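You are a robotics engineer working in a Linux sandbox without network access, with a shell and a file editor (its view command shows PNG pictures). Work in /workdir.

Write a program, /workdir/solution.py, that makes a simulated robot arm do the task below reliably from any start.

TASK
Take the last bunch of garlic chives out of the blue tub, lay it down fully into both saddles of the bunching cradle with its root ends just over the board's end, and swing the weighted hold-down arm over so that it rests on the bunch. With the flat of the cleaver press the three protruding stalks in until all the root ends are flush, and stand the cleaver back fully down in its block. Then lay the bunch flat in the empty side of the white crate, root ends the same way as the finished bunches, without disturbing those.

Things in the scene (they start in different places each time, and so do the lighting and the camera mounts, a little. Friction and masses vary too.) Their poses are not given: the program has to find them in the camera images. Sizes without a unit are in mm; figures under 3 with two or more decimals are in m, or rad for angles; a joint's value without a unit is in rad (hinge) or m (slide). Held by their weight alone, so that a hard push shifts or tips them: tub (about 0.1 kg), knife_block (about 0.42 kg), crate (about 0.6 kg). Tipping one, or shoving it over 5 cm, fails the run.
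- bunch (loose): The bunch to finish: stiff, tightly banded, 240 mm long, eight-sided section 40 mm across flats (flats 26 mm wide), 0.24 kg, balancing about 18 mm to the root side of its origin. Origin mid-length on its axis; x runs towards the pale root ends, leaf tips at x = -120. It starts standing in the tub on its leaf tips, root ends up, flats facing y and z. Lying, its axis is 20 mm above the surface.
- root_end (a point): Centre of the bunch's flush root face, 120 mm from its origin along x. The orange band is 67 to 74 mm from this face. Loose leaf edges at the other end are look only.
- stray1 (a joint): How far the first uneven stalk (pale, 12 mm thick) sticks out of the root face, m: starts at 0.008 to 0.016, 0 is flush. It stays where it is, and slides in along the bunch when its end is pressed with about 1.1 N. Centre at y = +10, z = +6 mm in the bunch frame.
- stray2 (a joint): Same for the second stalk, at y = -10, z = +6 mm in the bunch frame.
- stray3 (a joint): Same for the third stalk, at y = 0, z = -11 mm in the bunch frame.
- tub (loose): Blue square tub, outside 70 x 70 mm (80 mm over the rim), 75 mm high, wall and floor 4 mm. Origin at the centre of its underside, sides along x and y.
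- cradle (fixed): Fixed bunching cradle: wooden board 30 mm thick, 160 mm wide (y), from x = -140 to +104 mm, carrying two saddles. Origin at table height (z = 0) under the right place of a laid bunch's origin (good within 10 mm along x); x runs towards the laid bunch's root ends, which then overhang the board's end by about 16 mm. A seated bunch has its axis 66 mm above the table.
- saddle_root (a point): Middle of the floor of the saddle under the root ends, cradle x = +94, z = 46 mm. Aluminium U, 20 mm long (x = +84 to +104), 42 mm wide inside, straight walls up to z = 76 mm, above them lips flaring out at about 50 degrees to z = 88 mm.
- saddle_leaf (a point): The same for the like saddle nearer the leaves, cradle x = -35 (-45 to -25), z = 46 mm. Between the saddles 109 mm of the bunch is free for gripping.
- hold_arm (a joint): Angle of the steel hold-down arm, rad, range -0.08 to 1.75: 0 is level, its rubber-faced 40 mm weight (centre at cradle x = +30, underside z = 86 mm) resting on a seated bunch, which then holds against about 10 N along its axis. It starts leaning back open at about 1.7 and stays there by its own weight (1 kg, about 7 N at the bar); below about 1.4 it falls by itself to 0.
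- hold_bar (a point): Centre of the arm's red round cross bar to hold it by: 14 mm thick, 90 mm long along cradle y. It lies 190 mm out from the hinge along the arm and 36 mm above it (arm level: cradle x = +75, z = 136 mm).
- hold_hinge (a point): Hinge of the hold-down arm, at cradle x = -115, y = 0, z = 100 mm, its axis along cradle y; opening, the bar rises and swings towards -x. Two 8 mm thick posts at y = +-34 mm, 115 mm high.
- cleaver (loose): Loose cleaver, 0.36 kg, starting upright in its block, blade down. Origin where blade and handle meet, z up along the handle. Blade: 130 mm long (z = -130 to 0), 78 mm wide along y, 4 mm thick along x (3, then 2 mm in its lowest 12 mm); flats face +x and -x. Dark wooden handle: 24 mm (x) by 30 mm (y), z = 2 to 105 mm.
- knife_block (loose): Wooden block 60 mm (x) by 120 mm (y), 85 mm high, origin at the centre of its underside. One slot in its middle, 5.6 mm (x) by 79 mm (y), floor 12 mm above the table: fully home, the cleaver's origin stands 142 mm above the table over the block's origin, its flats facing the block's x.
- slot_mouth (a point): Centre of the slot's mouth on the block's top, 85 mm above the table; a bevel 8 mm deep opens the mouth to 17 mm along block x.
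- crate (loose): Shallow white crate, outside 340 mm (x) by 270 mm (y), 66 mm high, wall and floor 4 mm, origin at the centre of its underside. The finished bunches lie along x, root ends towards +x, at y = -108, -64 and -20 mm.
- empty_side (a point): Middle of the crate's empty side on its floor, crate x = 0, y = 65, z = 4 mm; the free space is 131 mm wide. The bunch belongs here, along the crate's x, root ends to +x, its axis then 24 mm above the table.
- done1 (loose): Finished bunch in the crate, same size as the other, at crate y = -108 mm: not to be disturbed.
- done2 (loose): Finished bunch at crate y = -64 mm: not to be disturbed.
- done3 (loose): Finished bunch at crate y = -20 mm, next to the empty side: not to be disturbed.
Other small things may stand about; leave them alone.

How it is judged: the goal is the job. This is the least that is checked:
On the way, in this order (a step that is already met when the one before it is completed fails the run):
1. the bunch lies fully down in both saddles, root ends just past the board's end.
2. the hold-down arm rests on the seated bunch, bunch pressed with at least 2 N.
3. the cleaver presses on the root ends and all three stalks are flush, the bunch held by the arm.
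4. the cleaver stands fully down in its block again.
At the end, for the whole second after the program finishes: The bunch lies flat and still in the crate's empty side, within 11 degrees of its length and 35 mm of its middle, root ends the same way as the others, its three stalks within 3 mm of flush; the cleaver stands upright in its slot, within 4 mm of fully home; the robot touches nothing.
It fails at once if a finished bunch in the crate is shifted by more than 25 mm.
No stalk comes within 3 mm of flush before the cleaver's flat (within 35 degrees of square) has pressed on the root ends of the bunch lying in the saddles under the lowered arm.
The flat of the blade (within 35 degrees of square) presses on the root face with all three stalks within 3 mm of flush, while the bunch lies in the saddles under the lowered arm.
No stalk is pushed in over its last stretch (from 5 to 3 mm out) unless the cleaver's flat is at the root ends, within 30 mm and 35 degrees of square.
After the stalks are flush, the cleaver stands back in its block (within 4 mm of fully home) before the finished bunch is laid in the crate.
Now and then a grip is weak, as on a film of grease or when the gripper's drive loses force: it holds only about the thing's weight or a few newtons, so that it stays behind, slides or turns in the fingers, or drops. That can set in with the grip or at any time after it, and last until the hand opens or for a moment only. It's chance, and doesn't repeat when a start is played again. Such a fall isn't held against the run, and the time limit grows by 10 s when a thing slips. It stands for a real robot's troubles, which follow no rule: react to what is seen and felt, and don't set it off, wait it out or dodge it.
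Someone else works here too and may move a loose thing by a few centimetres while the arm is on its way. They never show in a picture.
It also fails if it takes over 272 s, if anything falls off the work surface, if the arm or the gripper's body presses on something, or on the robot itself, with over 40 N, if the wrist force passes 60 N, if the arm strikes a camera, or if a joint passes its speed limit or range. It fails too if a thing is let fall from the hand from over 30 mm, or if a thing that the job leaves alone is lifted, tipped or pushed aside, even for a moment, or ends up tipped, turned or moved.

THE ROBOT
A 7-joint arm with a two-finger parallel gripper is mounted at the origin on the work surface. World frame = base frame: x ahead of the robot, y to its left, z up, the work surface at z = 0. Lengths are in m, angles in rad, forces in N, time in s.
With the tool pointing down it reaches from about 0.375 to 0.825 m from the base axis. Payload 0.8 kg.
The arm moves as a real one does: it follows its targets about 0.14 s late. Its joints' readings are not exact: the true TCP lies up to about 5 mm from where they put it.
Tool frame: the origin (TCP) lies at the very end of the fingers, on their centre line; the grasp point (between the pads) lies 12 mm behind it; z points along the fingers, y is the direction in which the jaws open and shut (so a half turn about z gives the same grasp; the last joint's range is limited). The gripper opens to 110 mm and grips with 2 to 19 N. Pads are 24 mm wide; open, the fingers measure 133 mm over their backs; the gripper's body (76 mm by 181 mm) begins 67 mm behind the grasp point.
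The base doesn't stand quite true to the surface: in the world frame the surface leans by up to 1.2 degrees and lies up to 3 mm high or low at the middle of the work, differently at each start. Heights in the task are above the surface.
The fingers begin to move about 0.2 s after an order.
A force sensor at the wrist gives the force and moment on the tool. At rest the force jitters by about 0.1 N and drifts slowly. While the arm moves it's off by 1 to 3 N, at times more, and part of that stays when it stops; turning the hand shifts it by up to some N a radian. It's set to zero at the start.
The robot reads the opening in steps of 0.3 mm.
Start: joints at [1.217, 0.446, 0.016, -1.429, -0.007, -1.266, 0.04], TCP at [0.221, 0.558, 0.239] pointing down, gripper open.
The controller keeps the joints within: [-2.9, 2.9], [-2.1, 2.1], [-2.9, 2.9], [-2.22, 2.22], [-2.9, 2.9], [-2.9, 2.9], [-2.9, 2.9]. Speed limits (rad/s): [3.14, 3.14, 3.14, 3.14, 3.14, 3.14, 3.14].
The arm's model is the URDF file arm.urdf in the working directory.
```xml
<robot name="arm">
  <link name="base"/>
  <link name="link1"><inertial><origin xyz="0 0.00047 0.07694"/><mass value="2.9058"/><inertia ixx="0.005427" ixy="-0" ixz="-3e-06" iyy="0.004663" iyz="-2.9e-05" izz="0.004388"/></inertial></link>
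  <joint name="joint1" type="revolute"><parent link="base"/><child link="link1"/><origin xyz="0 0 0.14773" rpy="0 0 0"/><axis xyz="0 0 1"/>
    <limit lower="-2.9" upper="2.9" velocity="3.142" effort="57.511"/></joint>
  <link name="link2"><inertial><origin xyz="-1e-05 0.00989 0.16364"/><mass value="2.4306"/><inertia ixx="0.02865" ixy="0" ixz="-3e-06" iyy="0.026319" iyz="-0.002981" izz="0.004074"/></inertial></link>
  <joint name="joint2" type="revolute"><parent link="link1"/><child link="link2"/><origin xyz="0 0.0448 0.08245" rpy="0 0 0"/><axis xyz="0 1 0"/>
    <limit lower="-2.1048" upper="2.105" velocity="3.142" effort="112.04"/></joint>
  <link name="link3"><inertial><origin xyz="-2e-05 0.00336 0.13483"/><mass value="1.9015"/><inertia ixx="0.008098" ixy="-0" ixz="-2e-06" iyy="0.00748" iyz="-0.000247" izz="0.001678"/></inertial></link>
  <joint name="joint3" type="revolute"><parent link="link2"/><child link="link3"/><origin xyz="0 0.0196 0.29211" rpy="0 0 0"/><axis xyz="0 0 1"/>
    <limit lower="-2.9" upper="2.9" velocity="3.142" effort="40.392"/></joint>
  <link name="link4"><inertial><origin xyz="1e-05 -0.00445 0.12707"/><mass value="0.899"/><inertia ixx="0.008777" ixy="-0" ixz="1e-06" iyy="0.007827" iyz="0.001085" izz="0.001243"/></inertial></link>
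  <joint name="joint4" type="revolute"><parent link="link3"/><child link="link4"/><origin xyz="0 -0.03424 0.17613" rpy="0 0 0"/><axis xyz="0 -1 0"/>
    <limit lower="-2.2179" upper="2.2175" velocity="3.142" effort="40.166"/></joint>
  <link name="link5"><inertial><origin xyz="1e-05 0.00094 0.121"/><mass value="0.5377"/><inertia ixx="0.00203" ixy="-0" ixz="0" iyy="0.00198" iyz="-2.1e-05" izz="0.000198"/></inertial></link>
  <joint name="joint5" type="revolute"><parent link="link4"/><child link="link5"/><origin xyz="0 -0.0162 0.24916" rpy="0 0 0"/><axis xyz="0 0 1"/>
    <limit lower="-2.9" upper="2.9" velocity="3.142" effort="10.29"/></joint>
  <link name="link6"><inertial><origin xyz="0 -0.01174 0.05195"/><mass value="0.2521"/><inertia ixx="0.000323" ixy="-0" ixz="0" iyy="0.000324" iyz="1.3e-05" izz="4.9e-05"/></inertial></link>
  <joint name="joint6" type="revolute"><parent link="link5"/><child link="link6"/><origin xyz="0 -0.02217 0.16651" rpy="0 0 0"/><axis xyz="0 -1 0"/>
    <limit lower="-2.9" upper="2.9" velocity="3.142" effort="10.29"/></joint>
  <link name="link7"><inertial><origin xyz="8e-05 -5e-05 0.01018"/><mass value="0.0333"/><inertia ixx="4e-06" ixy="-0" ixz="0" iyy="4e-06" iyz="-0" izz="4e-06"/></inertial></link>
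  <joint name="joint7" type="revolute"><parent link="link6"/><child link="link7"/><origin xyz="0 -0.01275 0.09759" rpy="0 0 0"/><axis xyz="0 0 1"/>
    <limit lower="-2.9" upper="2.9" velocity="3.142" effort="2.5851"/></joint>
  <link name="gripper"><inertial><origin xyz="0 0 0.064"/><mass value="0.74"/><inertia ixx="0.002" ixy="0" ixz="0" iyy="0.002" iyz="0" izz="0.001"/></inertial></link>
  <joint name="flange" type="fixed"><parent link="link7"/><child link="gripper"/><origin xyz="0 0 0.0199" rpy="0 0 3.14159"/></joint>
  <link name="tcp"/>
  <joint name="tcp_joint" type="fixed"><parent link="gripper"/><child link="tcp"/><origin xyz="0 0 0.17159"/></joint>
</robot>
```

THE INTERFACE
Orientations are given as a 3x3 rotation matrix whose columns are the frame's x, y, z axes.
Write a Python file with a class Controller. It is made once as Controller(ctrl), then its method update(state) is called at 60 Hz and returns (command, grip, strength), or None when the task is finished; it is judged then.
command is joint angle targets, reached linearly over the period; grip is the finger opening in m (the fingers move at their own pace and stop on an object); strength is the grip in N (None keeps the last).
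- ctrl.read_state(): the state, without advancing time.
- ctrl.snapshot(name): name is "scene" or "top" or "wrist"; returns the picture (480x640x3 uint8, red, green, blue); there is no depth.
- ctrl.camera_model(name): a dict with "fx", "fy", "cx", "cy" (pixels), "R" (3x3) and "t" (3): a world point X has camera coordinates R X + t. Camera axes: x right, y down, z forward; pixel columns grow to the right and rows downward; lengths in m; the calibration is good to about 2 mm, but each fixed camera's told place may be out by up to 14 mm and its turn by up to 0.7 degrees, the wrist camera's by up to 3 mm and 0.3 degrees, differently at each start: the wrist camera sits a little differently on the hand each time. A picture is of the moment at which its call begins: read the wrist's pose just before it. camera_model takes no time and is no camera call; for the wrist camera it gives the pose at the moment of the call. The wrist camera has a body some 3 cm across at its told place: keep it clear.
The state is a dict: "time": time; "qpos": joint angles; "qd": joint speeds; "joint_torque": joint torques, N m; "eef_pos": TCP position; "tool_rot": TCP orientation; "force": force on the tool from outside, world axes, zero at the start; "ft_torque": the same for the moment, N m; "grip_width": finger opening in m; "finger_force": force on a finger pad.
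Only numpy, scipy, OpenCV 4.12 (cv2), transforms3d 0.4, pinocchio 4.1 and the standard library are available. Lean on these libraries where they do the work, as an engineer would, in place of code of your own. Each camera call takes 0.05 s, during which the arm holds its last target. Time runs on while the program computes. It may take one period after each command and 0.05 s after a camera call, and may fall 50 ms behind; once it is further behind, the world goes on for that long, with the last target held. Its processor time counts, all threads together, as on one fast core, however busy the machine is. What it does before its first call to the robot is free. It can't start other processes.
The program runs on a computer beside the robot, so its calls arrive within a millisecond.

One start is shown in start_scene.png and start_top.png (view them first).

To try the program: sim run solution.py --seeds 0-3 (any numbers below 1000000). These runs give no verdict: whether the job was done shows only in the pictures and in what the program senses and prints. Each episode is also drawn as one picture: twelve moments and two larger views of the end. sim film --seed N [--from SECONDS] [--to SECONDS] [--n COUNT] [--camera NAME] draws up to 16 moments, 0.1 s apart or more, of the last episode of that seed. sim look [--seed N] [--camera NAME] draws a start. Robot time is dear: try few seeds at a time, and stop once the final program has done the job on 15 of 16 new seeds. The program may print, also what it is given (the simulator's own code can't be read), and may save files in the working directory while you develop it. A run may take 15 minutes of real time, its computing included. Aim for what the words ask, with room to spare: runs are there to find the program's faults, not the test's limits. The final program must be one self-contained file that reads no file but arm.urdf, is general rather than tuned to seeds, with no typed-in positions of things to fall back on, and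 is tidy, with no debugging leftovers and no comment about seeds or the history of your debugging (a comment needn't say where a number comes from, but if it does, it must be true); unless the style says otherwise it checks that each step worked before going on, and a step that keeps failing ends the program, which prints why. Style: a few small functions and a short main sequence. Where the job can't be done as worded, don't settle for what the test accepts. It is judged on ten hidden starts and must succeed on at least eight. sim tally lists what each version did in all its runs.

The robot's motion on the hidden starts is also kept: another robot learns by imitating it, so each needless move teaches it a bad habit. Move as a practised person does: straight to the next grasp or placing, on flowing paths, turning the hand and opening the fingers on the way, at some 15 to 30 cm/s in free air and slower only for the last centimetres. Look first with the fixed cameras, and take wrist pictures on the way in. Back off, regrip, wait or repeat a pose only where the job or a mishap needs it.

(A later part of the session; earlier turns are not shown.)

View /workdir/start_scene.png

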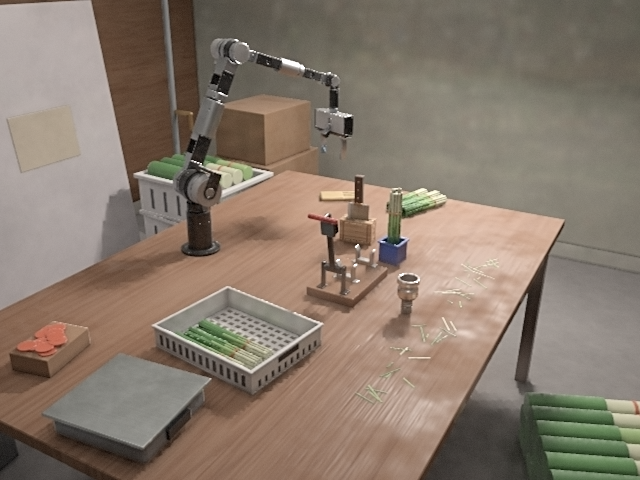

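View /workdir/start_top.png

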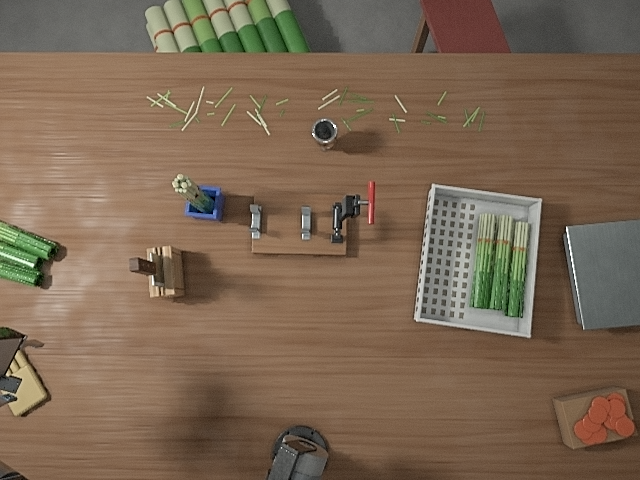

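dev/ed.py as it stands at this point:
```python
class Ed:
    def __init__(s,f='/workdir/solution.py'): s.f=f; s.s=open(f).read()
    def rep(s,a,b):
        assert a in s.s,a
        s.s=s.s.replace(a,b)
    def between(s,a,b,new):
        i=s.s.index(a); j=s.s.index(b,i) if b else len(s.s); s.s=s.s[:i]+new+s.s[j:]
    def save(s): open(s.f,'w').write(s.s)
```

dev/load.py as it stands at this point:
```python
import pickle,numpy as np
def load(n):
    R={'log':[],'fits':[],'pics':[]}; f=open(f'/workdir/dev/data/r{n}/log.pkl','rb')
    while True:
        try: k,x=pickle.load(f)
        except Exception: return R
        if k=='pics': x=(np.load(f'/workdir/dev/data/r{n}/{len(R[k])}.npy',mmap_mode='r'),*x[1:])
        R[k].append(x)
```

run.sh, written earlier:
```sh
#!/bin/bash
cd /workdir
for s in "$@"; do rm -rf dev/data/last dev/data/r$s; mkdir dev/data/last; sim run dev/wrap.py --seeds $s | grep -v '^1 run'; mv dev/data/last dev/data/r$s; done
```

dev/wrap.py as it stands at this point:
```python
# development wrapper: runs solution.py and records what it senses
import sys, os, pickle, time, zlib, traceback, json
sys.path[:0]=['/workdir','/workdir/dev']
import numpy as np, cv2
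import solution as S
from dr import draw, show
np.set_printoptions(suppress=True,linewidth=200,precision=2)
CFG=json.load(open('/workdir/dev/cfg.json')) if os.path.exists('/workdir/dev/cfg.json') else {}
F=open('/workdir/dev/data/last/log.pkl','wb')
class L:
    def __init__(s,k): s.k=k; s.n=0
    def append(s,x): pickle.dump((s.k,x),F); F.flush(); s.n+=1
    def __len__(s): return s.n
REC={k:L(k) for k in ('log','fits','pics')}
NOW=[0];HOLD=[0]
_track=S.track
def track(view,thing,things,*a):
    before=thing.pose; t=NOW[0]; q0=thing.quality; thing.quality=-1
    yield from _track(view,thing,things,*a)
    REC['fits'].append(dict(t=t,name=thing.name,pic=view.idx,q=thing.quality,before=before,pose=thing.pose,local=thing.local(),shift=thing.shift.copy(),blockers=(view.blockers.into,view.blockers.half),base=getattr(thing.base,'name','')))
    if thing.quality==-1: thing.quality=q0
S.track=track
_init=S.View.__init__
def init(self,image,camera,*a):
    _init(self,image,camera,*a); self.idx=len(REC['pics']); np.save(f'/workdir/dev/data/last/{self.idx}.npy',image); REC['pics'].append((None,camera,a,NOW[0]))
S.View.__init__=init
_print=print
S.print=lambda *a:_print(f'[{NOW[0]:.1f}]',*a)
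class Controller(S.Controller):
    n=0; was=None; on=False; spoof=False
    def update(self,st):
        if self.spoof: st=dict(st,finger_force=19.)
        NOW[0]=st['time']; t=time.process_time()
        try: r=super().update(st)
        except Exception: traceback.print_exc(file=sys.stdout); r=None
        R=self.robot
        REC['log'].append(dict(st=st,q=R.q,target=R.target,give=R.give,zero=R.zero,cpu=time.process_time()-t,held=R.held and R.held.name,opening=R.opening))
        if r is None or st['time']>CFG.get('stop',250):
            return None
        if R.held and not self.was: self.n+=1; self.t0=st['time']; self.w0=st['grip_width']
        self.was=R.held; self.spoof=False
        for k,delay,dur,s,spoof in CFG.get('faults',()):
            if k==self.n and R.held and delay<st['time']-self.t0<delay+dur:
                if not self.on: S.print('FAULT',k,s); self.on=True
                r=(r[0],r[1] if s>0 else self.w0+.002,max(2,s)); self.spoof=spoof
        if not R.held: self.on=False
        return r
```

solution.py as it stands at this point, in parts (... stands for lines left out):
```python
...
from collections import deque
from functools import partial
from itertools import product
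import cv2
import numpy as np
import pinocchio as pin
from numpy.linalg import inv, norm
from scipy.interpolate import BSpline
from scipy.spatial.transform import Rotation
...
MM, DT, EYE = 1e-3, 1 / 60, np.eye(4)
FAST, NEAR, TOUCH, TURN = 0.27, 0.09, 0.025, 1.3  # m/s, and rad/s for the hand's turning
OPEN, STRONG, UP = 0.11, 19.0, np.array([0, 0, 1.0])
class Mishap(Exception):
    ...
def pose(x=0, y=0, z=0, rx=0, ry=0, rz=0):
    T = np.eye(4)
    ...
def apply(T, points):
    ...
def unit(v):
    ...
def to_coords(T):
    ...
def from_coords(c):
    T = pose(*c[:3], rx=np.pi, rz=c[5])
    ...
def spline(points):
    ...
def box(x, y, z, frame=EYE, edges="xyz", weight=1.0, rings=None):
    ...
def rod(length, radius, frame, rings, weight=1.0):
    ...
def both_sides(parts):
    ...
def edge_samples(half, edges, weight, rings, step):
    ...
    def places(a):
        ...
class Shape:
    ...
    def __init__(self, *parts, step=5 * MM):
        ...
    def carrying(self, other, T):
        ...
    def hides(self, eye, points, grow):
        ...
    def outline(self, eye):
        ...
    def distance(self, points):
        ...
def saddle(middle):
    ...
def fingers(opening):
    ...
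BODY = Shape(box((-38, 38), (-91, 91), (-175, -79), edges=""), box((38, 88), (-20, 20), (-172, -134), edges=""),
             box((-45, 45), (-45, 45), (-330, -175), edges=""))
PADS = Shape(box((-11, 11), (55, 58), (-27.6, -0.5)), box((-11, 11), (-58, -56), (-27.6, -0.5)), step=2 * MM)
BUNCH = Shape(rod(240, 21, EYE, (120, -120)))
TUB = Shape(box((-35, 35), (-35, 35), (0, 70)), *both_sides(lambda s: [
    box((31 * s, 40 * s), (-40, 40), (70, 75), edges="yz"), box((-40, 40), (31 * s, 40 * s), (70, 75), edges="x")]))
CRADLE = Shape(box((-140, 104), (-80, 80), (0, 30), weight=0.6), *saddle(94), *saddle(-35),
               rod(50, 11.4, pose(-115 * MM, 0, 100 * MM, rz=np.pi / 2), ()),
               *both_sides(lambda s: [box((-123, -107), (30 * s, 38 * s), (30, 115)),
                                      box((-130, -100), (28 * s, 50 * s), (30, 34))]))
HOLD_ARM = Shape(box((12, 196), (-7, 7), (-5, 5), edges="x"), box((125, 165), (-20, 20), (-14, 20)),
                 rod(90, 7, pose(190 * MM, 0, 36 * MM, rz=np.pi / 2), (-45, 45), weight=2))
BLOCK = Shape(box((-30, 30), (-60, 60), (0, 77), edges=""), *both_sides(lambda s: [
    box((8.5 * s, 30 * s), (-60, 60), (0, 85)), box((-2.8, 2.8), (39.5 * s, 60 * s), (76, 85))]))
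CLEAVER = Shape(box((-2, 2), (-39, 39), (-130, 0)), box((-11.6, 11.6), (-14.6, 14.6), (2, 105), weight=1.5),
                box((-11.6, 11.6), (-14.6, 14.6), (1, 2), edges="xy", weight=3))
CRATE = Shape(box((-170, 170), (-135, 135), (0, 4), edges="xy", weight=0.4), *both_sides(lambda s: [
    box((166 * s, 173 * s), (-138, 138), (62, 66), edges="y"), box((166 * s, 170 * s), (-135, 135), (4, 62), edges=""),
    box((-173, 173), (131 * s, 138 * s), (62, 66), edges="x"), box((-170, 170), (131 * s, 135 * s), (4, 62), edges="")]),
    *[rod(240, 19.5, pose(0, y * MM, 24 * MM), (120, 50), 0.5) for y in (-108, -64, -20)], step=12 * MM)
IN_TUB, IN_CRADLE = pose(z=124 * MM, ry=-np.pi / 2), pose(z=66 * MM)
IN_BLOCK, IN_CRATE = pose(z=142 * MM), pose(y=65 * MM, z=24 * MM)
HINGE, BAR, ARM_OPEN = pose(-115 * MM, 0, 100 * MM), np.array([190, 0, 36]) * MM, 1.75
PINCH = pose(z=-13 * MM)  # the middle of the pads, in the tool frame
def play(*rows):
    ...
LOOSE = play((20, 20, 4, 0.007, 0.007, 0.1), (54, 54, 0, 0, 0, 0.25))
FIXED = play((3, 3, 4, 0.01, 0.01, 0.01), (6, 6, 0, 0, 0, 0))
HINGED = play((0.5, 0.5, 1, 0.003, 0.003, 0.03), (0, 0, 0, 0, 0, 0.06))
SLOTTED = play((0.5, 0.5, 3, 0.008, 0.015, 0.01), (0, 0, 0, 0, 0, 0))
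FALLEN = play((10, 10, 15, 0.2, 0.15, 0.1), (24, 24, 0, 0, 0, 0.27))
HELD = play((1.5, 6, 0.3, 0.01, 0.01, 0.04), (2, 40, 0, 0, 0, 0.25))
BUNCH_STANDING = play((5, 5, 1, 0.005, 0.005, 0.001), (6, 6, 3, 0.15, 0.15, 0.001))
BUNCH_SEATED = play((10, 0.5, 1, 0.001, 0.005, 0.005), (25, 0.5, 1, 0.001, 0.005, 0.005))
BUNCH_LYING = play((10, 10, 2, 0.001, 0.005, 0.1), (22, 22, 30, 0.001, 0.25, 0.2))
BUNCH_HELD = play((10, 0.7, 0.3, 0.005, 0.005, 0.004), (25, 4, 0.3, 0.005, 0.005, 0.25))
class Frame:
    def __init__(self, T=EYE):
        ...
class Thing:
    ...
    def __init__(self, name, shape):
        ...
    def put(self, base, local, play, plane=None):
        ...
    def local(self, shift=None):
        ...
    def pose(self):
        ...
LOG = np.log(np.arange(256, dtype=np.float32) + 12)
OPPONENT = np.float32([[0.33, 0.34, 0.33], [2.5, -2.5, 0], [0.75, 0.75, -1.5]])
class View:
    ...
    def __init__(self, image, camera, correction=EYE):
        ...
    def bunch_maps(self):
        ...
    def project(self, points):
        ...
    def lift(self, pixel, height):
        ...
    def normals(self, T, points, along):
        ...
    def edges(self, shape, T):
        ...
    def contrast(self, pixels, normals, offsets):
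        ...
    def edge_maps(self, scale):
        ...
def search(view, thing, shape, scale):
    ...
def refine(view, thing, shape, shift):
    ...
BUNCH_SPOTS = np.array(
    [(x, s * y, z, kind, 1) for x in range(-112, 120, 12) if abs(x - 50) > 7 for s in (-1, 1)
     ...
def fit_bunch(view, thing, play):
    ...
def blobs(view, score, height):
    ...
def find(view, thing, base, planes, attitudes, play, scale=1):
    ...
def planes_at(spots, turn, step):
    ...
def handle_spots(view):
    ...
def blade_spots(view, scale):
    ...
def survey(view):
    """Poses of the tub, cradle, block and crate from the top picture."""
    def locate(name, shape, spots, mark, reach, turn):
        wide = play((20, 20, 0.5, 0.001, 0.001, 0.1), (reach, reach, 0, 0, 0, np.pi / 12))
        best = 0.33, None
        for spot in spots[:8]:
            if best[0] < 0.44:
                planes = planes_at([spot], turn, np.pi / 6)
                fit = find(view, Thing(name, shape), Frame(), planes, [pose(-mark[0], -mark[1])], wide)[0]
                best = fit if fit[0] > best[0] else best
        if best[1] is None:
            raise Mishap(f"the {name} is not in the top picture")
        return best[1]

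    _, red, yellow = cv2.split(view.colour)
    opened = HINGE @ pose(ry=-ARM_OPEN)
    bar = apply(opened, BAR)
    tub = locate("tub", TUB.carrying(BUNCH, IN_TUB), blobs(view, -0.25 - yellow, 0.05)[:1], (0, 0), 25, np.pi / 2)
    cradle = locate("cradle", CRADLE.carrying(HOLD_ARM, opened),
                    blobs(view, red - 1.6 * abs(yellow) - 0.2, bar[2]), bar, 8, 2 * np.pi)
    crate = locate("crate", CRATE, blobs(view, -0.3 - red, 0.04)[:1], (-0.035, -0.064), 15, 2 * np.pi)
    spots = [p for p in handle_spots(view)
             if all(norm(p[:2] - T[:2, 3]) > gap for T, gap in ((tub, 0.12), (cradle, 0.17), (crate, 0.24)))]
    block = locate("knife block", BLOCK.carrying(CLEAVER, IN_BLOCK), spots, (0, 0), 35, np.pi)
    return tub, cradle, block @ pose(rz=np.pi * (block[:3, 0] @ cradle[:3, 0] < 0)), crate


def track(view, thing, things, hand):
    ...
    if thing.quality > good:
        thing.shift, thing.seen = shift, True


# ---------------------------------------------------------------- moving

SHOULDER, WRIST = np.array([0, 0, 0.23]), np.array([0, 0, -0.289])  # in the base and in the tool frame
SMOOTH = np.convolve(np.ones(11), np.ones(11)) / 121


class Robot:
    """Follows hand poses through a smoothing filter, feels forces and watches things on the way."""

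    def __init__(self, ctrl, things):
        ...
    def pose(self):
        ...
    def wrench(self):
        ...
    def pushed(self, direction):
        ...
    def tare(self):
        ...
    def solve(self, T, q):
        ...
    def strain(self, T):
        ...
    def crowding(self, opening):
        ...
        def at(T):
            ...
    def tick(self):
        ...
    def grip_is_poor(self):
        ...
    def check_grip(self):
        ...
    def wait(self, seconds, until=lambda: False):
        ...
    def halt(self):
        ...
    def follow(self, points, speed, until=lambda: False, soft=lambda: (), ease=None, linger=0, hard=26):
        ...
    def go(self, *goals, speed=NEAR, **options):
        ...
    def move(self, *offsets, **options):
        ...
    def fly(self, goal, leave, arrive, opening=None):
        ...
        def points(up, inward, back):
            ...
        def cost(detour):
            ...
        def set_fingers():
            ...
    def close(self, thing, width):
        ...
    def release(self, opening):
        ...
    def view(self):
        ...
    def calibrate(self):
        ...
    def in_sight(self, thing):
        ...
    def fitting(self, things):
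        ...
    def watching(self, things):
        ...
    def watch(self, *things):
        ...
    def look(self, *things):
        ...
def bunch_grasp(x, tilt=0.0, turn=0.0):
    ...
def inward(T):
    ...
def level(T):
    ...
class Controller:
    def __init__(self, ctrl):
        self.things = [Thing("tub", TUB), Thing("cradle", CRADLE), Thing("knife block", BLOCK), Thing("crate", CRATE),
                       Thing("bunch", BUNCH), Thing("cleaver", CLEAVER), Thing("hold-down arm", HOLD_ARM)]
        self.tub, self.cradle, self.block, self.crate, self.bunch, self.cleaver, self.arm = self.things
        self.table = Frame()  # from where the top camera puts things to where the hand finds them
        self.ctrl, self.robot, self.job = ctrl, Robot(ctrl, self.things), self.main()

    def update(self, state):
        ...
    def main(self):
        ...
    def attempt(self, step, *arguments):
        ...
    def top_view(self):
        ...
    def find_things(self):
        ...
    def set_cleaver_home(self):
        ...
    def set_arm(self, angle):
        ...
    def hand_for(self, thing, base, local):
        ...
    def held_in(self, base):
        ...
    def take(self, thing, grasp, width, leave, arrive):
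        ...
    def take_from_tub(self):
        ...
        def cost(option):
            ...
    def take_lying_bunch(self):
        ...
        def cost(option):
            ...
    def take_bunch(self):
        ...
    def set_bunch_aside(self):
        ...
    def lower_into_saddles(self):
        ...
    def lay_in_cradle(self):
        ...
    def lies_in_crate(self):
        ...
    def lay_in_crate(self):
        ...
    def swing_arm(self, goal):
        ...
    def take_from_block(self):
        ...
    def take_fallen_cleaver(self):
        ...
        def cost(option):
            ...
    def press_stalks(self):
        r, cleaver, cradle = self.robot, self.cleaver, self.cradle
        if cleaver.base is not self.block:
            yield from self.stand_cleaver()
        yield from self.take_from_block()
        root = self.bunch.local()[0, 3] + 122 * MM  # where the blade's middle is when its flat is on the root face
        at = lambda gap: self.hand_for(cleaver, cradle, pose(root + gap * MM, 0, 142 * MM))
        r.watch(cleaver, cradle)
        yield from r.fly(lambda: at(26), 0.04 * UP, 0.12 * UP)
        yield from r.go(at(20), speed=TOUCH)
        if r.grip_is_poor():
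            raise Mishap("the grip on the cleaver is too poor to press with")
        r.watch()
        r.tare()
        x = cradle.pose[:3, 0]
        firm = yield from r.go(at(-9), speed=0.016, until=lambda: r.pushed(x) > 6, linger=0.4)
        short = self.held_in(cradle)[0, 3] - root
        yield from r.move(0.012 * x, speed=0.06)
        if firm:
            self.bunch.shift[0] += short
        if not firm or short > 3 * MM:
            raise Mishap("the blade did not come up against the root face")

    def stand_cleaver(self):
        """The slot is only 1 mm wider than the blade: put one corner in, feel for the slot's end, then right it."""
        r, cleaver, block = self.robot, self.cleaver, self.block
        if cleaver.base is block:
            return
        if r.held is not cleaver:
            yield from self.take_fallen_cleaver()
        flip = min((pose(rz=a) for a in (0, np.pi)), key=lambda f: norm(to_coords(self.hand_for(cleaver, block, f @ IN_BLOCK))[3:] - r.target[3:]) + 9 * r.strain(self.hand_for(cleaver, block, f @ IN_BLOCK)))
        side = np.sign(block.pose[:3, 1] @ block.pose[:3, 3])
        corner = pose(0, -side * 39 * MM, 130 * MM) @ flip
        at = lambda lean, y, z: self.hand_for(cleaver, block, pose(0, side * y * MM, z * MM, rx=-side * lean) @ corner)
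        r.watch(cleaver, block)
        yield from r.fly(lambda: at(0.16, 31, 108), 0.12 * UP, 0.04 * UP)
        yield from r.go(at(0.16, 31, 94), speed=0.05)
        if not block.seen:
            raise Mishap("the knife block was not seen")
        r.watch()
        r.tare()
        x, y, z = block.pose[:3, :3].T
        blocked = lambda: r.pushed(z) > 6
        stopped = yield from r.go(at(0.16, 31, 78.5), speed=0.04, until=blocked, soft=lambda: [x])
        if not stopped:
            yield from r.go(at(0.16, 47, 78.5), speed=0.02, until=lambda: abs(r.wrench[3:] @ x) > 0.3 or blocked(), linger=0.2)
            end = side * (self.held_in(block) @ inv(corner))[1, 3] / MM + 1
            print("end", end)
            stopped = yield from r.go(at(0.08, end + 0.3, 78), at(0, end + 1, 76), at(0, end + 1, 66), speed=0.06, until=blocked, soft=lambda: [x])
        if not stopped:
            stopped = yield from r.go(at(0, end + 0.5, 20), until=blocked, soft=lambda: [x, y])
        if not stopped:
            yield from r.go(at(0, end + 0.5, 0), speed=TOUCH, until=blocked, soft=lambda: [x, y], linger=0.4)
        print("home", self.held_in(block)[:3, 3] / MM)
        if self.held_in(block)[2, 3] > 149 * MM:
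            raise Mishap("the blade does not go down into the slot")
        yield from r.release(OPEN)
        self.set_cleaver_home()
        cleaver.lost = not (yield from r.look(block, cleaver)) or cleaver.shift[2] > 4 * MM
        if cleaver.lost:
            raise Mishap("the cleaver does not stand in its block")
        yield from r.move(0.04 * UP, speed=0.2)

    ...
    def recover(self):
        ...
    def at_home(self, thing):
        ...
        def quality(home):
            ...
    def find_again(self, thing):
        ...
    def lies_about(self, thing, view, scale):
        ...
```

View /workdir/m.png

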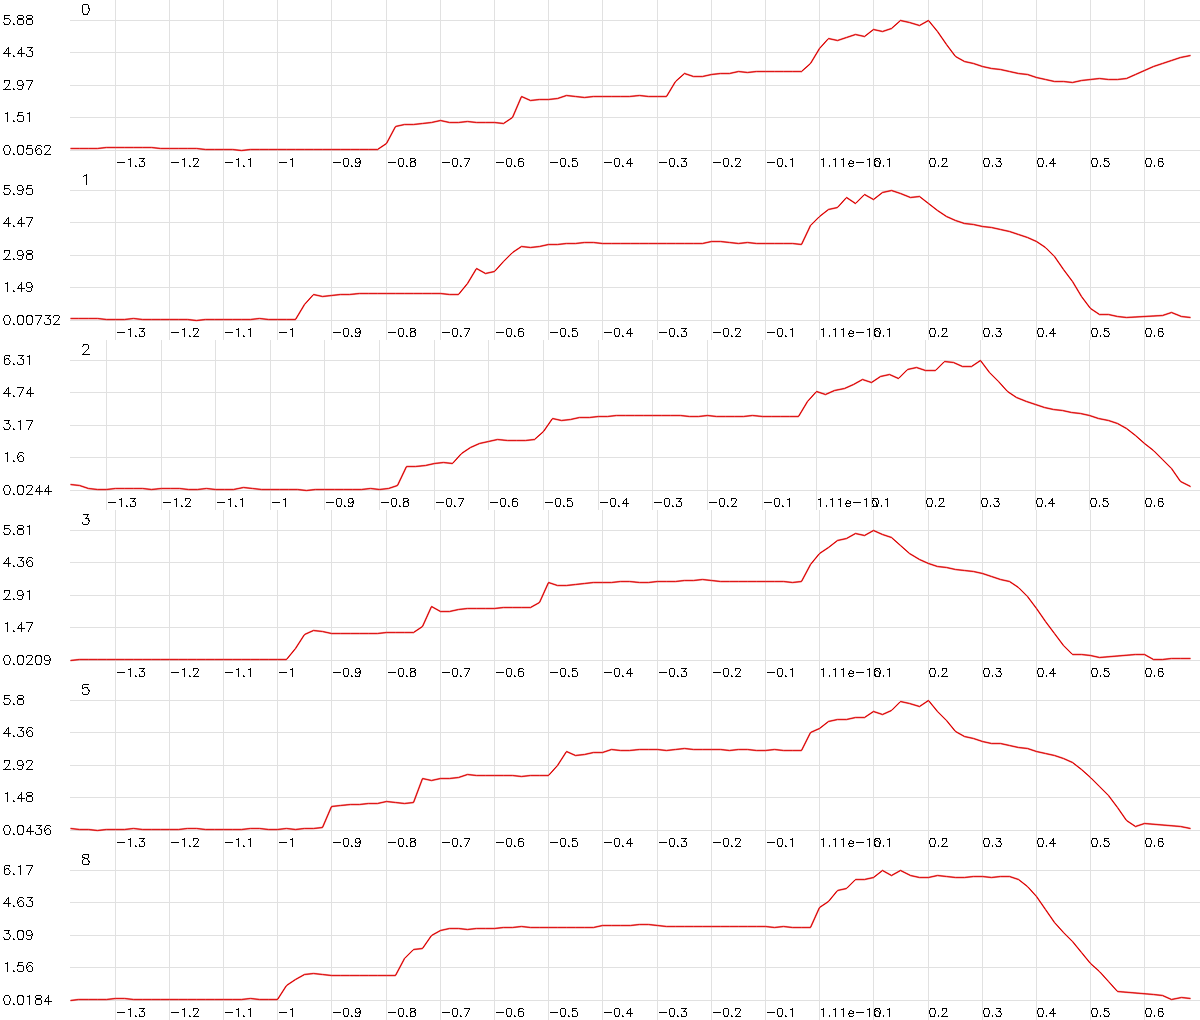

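```bash
cd /workdir && cat > /tmp/e.py <<'EOF'
import sys; sys.path.insert(0,'/workdir/dev')
from ed import Ed
e=Ed()
e.between('''        x = cradle.pose[:3, 0]
        firm =''','''    def stand_cleaver''','''        x, y, _ = cradle.pose[:3, :3].T
        lever = r.pose[2, 3] - self.bunch.pose[2, 3] + SENSOR  # the moment shows the push more cleanly than the force
        firm = yield from r.go(at(-9), speed=0.016, until=lambda: -r.wrench[3:] @ y / lever > 5.2, linger=0.4)
        short = self.held_in(cradle)[0, 3] - root
        flush = firm and short < 6 * MM  # the three stalks together resist only 3.3 N
        yield from r.move(0.012 * x, speed=0.06, linger=0 if flush else 0.4)
        if firm:
            self.bunch.shift[0] += short
        if not flush:
            raise Mishap("the blade did not come up against the root face")

''')
e.rep("SMOOTH = np","SENSOR = 0.19  # from the TCP back to the force sensor\nSMOOTH = np")
e.save()
w=Ed('/workdir/dev/wrap.py')
w.rep("""        if not R.held: self.on=False
""","""        if not R.held: self.on=False
        for m in CFG.get('moves',()):
            th=getattr(self,m[0])
            if len(m)==6 and st['time']>m[1] and np.linalg.norm(th.pose[:2,3]-st['eef_pos'][:2])<m[2]:
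                th.shift=th.shift+np.array([m[3],m[4],0,0,0,m[5]]); m.append(0); S.print('MOVED',m[0])
""")
w.save()
EOF
python3 /tmp/e.py; echo '{"faults":[[2,1.2,0.6,0,0],[4,1.0,0.6,0,0],[6,2.3,0.5,0,0]]}' > dev/cfg.json; dev/run.sh 9;  echo '{"moves":[["tub",0,0.14,0.028,-0.028,0.1],["block",12,0.14,0.03,0.025,-0.1],["block",24,0.12,-0.025,0.03,0.1],["crate",30,0.22,0.025,-0.03,0.08]]}' > dev/cfg.json; dev/run.sh 10
```

```text
seed 9: ran (59.44 s, 1.79 s of it while the program computed)
  peaks (forces smoothed over 0.04 s; joint_speed as a share of its limit): {'wrist_N': 11.56, 'joint_speed': 0.56}
  printed:
    [13.9] FAULT 2 0
    [14.8] swing_arm: the hold-down arm slipped out of the fingers
    [15.9] home 0.486406113523957 [-0.   -0.    0.    0.   -0.    0.01]
    [15.9] home 0 [0. 0. 0. 0. 0. 0.]
    [15.9] home 0.486406113523957 [-0.   -0.    0.    0.   -0.    0.01]
    [27.4] end 37.9792797688434
    [29.2] home [  0.06   0.18 139.58]
    [33.9] FAULT 4 0
    [34.0] swing_arm: the hold-down arm slipped out of the fingers
    [34.9] home 0.5529565929492211 [ 0.    0.   -0.    0.   -0.   -0.01]
    [34.9] home 0 [0. 0. 0. 0. 0. 0.]
    [34.9] home 0.5529565929492211 [ 0.    0.   -0.    0.   -0.   -0.01]
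    [44.4] FAULT 6 0
    [45.3] lay_in_crate: the bunch slipped out of the fingers
    [46.3] home 0 [0. 0. 0. 0. 0. 0.]
    [46.3] home 0 [0. 0. 0. 0. 0. 0.]
    [46.3] home 0 [0. 0. 0. 0. 0. 0.]
    [48.2] home 0 [0. 0. 0. 0. 0. 0.]
    [48.2] home 0 [0. 0. 0. 0. 0. 0.]
    [48.2] home 0 [0. 0. 0. 0. 0. 0.]
    [48.2] fallen 0.7638408743114526 [ 0.43 -0.22  0.02]
    [58.1] Done.
seed 9 drawn, picture: /workdir/pics/film_43_9.png
seed 10: ran (46.62 s, 1.07 s of it while the program computed)
  peaks (forces smoothed over 0.04 s; joint_speed as a share of its limit): {'wrist_N': 11.21, 'joint_speed': 0.6}
  printed:
    [2.3] MOVED tub
    [16.8] MOVED block
    [19.4] press_stalks: the grip on the cleaver is weak
    [26.7] MOVED block
    [28.8] end 43.22327204912092
    [30.6] home [  0.04  -5.11 140.01]
    [41.8] MOVED crate
    [45.3] Done.
seed 10 drawn, picture: /workdir/pics/film_44_10.png
```

```bash
cd /workdir && python3 dev/an.py 10 fits 0 5 | cut -c1-120; python3 dev/an.py 10 fits 16 28 | grep -v cradle | cut -c1-120;  python3 dev/an.py 10 fits 40 46 | cut -c1-120; python3 dev/an.py 10 plot
```

View /workdir/m.png

View /workdir/pics/film_43_9.png

```text
1.2 p2 tub      q=0.46 [408.9 381.2   2.3  -0.    0.1  -1.7] [-2.9 -5.4  2.2 -0.   0.1  2.5]
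1.3 p2 bunch    q=0.98 [411.1 386.8 125.9 155.1 -89.9  23.2] [ 1.7  5.5 -0.3 -0.   0.   0. ]
1.6 p3 tub      q=0.52 [408.1 382.    3.3  -0.1   0.2  -1.7] [-3.7 -4.7  3.3 -0.1  0.2  2.5]
1.7 p3 bunch    q=0.94 [410.9 386.5 126.8 151.9 -89.8  26.4] [ 2.3  4.4 -0.5 -0.  -0.   0. ]
2.0 p4 tub      q=0.52 [407.3 382.1   2.4   0.    0.1  -1.5] [-4.6 -4.6  2.4  0.   0.1  2.7]
2.1 p4 bunch    q=0.00 [ 409.8  386.4  125.9 -173.5  -89.9   -7.9] [ 2.3  4.4 -0.5 -0.  -0.   0. ]
2.4 p5 bunch    q=0.00 [ 437.4  358.6  125.9 -173.5  -89.9   -2.2] [ 2.3  4.4 -0.5 -0.  -0.   0. ]
2.8 p6 tub      q=0.38 [406.1 380.    0.3   0.    0.   -8.3] [-5.7 -6.7  0.3  0.  -0.  -4.1]
2.9 p6 bunch    q=0.00 [409.  384.  123.8  -7.8 -90.  179.5] [ 2.3  4.4 -0.5 -0.  -0.   0. ]
3.2 p7 tub      q=0.53 [404.  383.5   4.2   0.6   0.5  -2.4] [-7.8 -3.1  4.1  0.6  0.5  1.8]
3.2 p7 bunch    q=0.69 [ 406.4  386.3  128.2 -131.1  -89.2  -51.2] [ 1.1  4.1  0.   0.  -0.   0. ]
3.5 p8 tub      q=0.45 [405.4 383.4   5.9   0.5   0.   -2.2] [-6.5 -3.3  5.9  0.5 -0.   1.9]
3.6 p8 bunch    q=0.78 [ 407.8  385.6  129.8 -105.1  -89.4  -77.1] [ 2.3  3.4 -0.2  0.   0.1  0. ]
3.7 p9 tub      q=0.43 [405.7 383.3   6.8   0.5   0.   -2.2] [-6.2 -3.4  6.8  0.5  0.   1.9]
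3.8 p9 bunch    q=0.78 [ 409.1  386.   130.6 -100.1  -89.5  -82.1] [ 3.2  3.8 -0.2  0.   0.   0. ]
4.9 p10 bunch    q=0.74 [ 405.7  384.3  163.7 -142.1  -89.4  -40.1] [-0.8 -0.3  0.1  0.   0.1  0. ]
16.6 p25 knife bl q=0.54 [632.  295.6  -2.5   0.1  -0.2  93.2] [-11.8   0.5  -0.5   0.2   0.1   1.4]
16.9 p26 knife bl q=0.40 [634.2 295.4  -4.1   0.1  -0.4  93.3] [-9.6  0.3 -2.1  0.5  0.1  1.5]
17.0 p26 cleaver  q=0.41 [635.  292.6 136.3   0.3  -1.4  93.4] [-0.3 -0.1 -1.6  0.1 -0.9  0.1]
17.3 p27 knife bl q=0.51 [635.1 294.1  -0.7  -0.   -0.3  93.3] [-8.7 -1.   1.3  0.4 -0.1  1.6]
17.4 p27 cleaver  q=0.46 [635.6 291.4 140.8   0.1  -1.2  93.4] [-0.5 -0.2 -0.5  0.1 -0.9  0.1]
17.7 p28 knife bl q=0.51 [635.3 294.2  -2.3   0.2  -0.3  93.4] [-8.5 -0.9 -0.3  0.4  0.2  1.6]
17.8 p28 cleaver  q=0.49 [636.6 291.5 138.8   0.4  -1.2  93.5] [-0.5 -0.2 -0.9  0.1 -0.9  0.1]
17.9 p29 knife bl q=0.52 [635.  294.2  -3.1   0.3  -0.3  93.3] [-8.8 -0.9 -1.1  0.4  0.2  1.5]
18.0 p29 cleaver  q=0.51 [636.1 291.4 137.2   0.3  -1.2  93.4] [-0.6 -0.2 -1.7  0.  -0.9  0.1]
19.1 p30 cleaver  q=0.50 [631.7 289.7 157.4   1.   -0.8  93.4] [-0.7  0.8 -0.1 -0.1  0.  -0.2]
19.3 p31 cleaver  q=0.58 [638.  290.5 204.6  -2.9  -1.   93.2] [ -0.7 -12.9  -0.2  -0.1   0.2  -3.5]
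20.6 p32 cleaver  q=0.52 [635.4 291.2 139.2   0.   -1.3  93.4] [-0.   0.2  2.1 -0.3 -0.1  0. ]
20.8 p33 knife bl q=0.57 [633.7 293.5  -1.1   0.3  -0.7  93.4] [-10.1  -1.6   0.9   0.8   0.2   1.6]
20.8 p33 cleaver  q=0.61 [634.2 289.5 141.3   0.1  -1.8  93.6] [ 0.1  0.4  2.1 -0.2 -0.2  0.1]
21.9 p34 cleaver  q=0.52 [631.9 289.9 161.6   0.4  -1.   93.4] [-0.6  0.4 -0.1 -0.1  0.1 -0.2]
22.1 p35 cleaver  q=0.54 [634.3 290.3 191.7  -0.1  -1.2  93.4] [-0.8  1.  -0.  -0.1  0.  -0.2]
22.5 p36 cleaver  q=0.55 [635.3 280.3 244.6  -0.5  -1.3  92.7] [-0.9  1.3  0.   0.   0.1 -0.6]
22.9 p37 cleaver  q=0.51 [638.4 199.5 296.6  -0.6  -0.9  88.3] [-0.8  1.1 -0.   0.1 -0.  -0.5]
23.3 p38 cleaver  q=0.53 [636.5 138.5 239.7  -0.   -0.4  84.7] [-0.8  1.1  0.   0.   0.  -0.5]
23.6 p39 cleaver  q=0.51 [634.8 129.5 160.8   0.2  -0.3  84.3] [-0.9  1.4 -0.  -0.  -0.  -0.6]
25.8 p40 cleaver  q=0.50 [629.4 109.9 141.1   0.8  -0.8  84.6] [-0.6  0.4 -0.   0.4  0.  -0.3]
25.8 p40 knife bl q=0.44 [631.8 290.5   3.1   0.1   0.3  92.7] [-12.   -4.6   5.1  -0.2  -0.    0.9]
26.1 p41 cleaver  q=0.52 [629.6 119.1 158.6   1.1  -0.6  84.7] [-0.5  0.5 -0.1  0.3 -0.  -0.4]
26.2 p41 knife bl q=0.50 [629.4 293.5  -0.1   0.3  -0.1  93. ] [-14.5  -1.6   1.8   0.1   0.2   1.2]
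26.5 p42 cleaver  q=0.53 [632.  135.9 236.9   1.6  -0.4  85.5] [-0.5  0.5 -0.   0.3 -0.  -0.4]
26.6 p42 knife bl q=0.49 [629.1 294.   -2.1   0.2  -0.1  93.2] [-14.7  -1.1  -0.1   0.1   0.2   1.4]
26.9 p43 cleaver  q=0.54 [638.1 222.3 276.6   5.5  -0.   89.8] [-0.4  0.3 -0.   0.3  0.  -0.4]
27.0 p43 knife bl q=0.48 [630.  293.1  -2.6   0.1  -0.1  93.2] [-13.8  -2.   -0.6   0.1   0.1   1.4]
27.3 p44 cleaver  q=0.53 [626.5 311.8 259.3   9.   -0.2  96.6] [-0.4  0.3 -0.1  0.3  0.1 -0.3]
27.4 p44 knife bl q=0.50 [631.8 292.   -1.2   0.1   0.1  93.5] [-12.   -3.1   0.8  -0.    0.1   1.7]
40.3 p59 bunch    q=0.88 [603.3  13.7 123.6   0.6  -0.5  83.6] [ 0.5 -0.1  0.1 -0.  -0.   0.1]
40.7 p60 bunch    q=0.87 [528.8 -11.  173.9   0.5  -0.4  73.8] [ 0.5 -0.2  0.1  0.  -0.   0.1]
41.1 p61 bunch    q=0.88 [447.5 -68.3 203.4   0.4  -0.2  57. ] [ 0.5 -0.2  0.1 -0.  -0.   0.2]
41.5 p62 bunch    q=0.87 [ 400.8 -153.9  213.8    0.6   -0.    36.3] [ 0.6 -0.2  0.1 -0.  -0.1  0.2]
41.5 p62 crate    q=0.34 [ 467.8 -435.3   -0.3    0.     0.1   -1.2] [-0.  -3.   0.7  0.1  0.   2.6]
41.9 p63 bunch    q=0.87 [ 416.2 -250.8  206.5    0.3    0.2   18.2] [ 0.6 -0.3  0.1 -0.  -0.   0.2]
41.9 p63 crate    q=0.22 [ 492.4 -465.6   -0.3    0.     0.1    3.4] [ 25.  -33.    0.7   0.1   0.    7.2]
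42.2 p64 bunch    q=0.87 [ 466.1 -355.2  165.6    0.1    0.2    9.2] [ 0.6 -0.3  0.1  0.  -0.   0.3]
42.3 p64 crate    q=0.24 [ 492.4 -465.6   -0.3    0.     0.1    3.4] [ 25.  -33.    0.7   0.1   0.    7.2]
42.6 p65 bunch    q=0.84 [ 484.6 -394.9   84.9    0.1    0.2    3.8] [ 0.6 -0.3  0.1 -0.  -0.   0.3]
42.7 p65 crate    q=0.36 [ 477.2 -436.6   -1.7   -0.     0.1   -2.5] [ 9.4 -4.2 -0.6  0.   0.   1.3]
45.2 p66 crate    q=0.40 [ 476.6 -435.3   -1.3   -0.1    0.1   -2.3] [ 8.8 -2.8 -0.3 -0.   0.1  1.5]
45.3 p66 bunch    q=0.88 [ 483.3 -385.9   23.4   -0.1    0.2    0.1] [ 1.   0.6  0.8  0.   0.1 -0.2]
```

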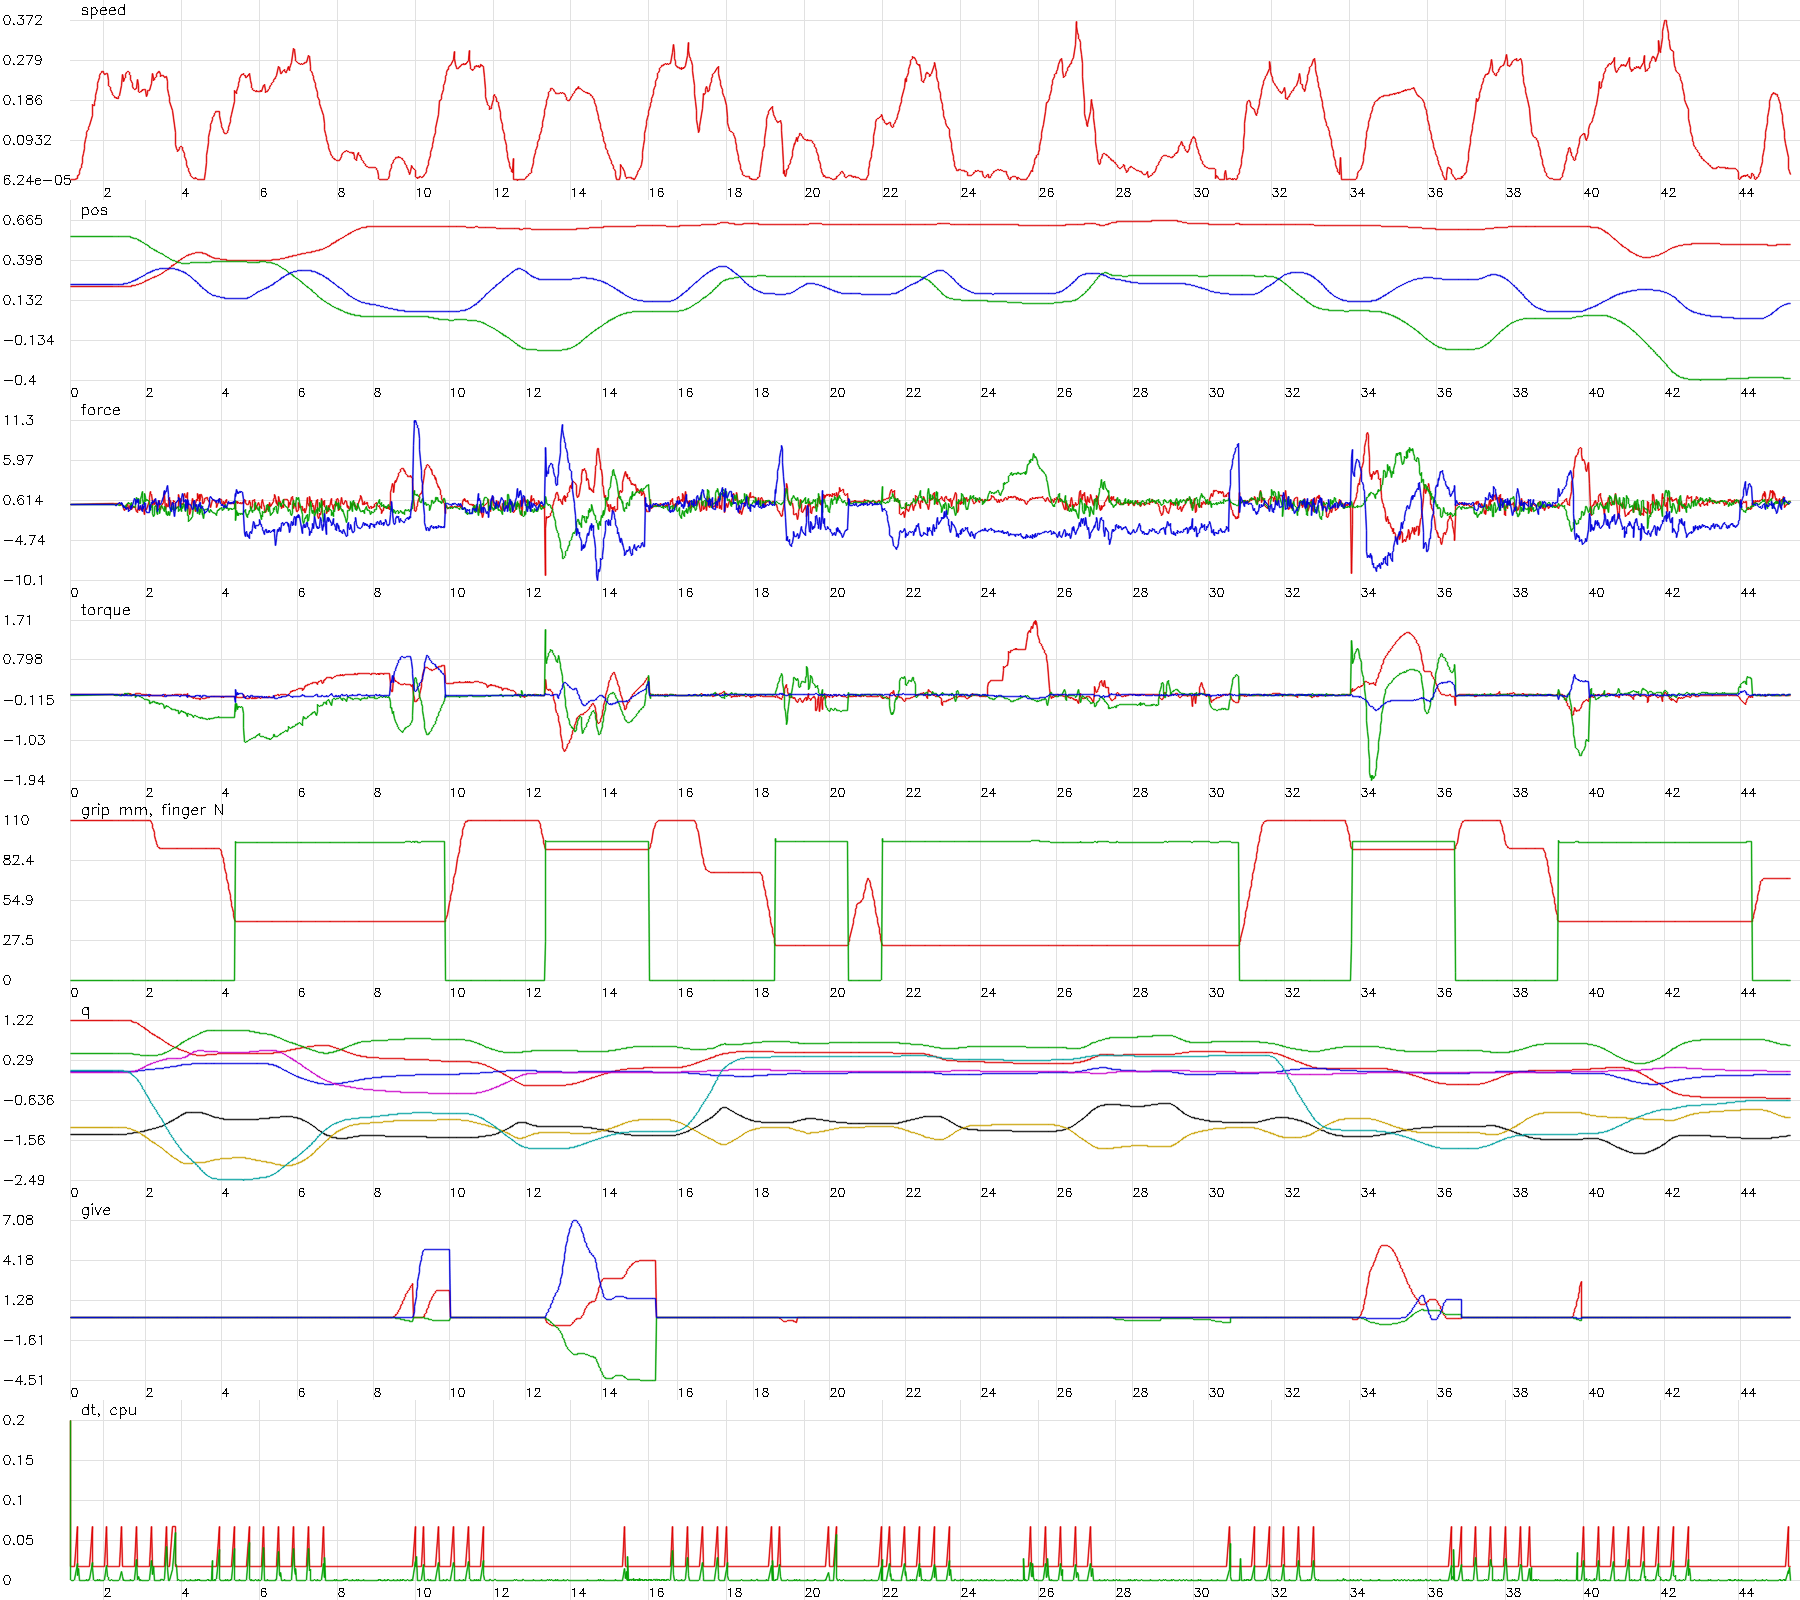

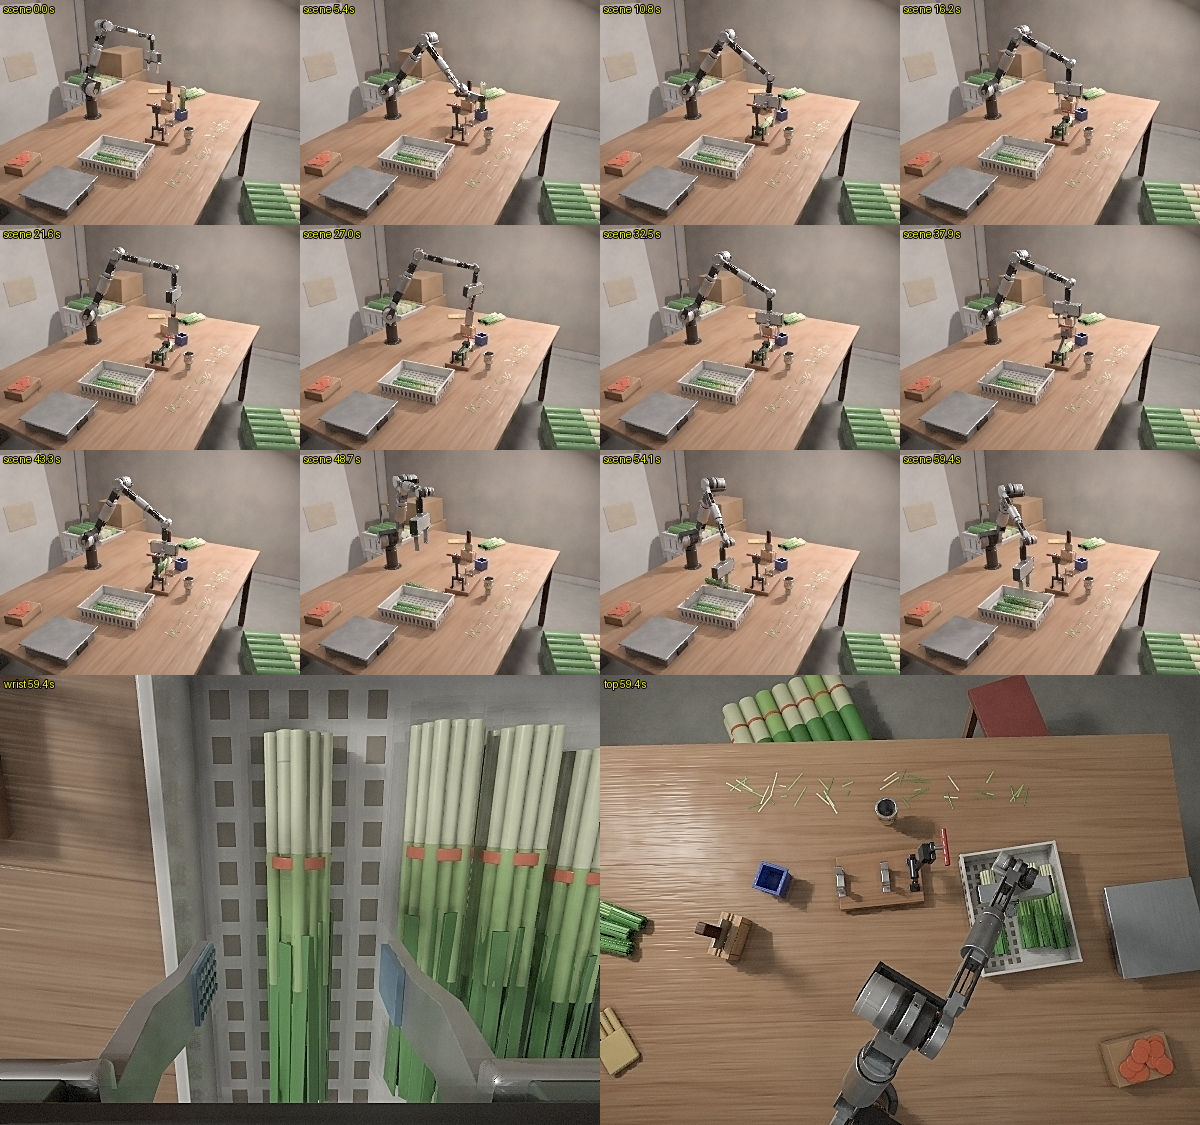

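```bash
cd /workdir && cat > dev/t19.py <<'EOF'
import sys; sys.path[:0]=['.','dev']
import solution as S; from solution import *; from load import load; import time
np.set_printoptions(suppress=True,linewidth=220,precision=2)
rng=np.random.default_rng(0); SH={'tub':TUB,'knife block':BLOCK,'crate':CRATE}; out={}
scale=dict(zip(SH,map(int,sys.argv[1:4])))
for s in (1,2,3,5,8,9,10):
    R=load(s)
    for f in R['fits']:
        if f['name'] in SH and f['q']>.3:
            im,cam,ar,t=R['pics'][f['pic']]; v=View(im,cam,*ar); v.blockers=Shape(); v.blockers.into,v.blockers.half=f['blockers']
            held=[l for l in R['log'] if l['st']['time']<=t+1e-6][-1]['held']; shape=SH[f['name']]
            if f['name']=='tub':
                if t>5: continue
                shape=shape.carrying(BUNCH,IN_TUB)
            if f['name']=='knife block' and held!='cleaver': shape=shape.carrying(CLEAVER,IN_BLOCK)
            for k in range(4):
                a=rng.uniform(0,6.28); r=rng.uniform(.015,.045); th=Thing('x',SH[f['name']])
                th.put(Frame(),f['pose']@pose(r*np.cos(a),r*np.sin(a),rz=rng.uniform(-.15,.15)),LOOSE)
                if len(v.edges(shape,th.pose)[0])<70: continue
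                n=refine(v,th,shape,th.shift); t0=time.time(); g=search(v,th,shape,scale[f['name']])[1]; t0=time.time()-t0; w=refine(v,th,shape,g)
                err=lambda sh:norm((th.local(sh)-f['pose'])[:2,3])*1000
                out.setdefault(f['name'],[]).append((f['q'],n[0],err(n[1]),w[0],err(w[1]),t0*1000))
for k,a in out.items():
    a=np.array(a); ok=a[:,4]<12; bad=a[:,2]>12
    print(k,len(a),'search ok',ok.mean().round(2),'ms',np.percentile(a[:,5],[50,100]))
    print('   true q',np.percentile(a[:,0],[5,25,50]),'wide ok q',np.percentile(a[ok,3],[5,25,50]),'wide wrong q',np.percentile(a[~ok,3],[50,90,100]),'near wrong q',np.percentile(a[bad,1],[50,90,100]),'margin',np.percentile((a[:,3]-a[:,1])[ok&bad],[5,25,50]))
EOF
python3 dev/t19.py 3 3 6; python3 dev/t19.py 2 2 4
```

```text
tub 158 search ok 0.97 ms [ 10.58 142.74]
   true q [0.38 0.47 0.51] wide ok q [0.33 0.42 0.49] wide wrong q [0.3  0.36 0.36] near wrong q [0.22 0.31 0.4 ] margin [0.11 0.19 0.24]
knife block 262 search ok 0.93 ms [14.93 79.16]
   true q [0.35 0.43 0.49] wide ok q [0.35 0.43 0.48] wide wrong q [0.31 0.4  0.49] near wrong q [0.18 0.25 0.44] margin [0.16 0.23 0.29]
crate 131 search ok 0.69 ms [ 5.23 19.39]
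   true q [0.32 0.36 0.38] wide ok q [0.26 0.32 0.37] wide wrong q [0.32 0.38 0.44] near wrong q [0.18 0.28 0.4 ] margin [0.02 0.12 0.19]
tub 158 search ok 0.99 ms [ 37.57 519.29]
   true q [0.38 0.47 0.51] wide ok q [0.33 0.44 0.5 ] wide wrong q [0.3  0.34 0.35] near wrong q [0.22 0.31 0.4 ] margin [0.11 0.2  0.25]
knife block 262 search ok 0.98 ms [ 59.83 399.02]
   true q [0.35 0.43 0.49] wide ok q [0.35 0.43 0.48] wide wrong q [0.29 0.33 0.33] near wrong q [0.18 0.25 0.44] margin [0.16 0.23 0.3 ]
crate 131 search ok 0.67 ms [ 15.68 105.68]
   true q [0.32 0.36 0.38] wide ok q [0.29 0.37 0.39] wide wrong q [0.34 0.4  0.5 ] near wrong q [0.18 0.28 0.4 ] margin [0.07 0.14 0.19]
```

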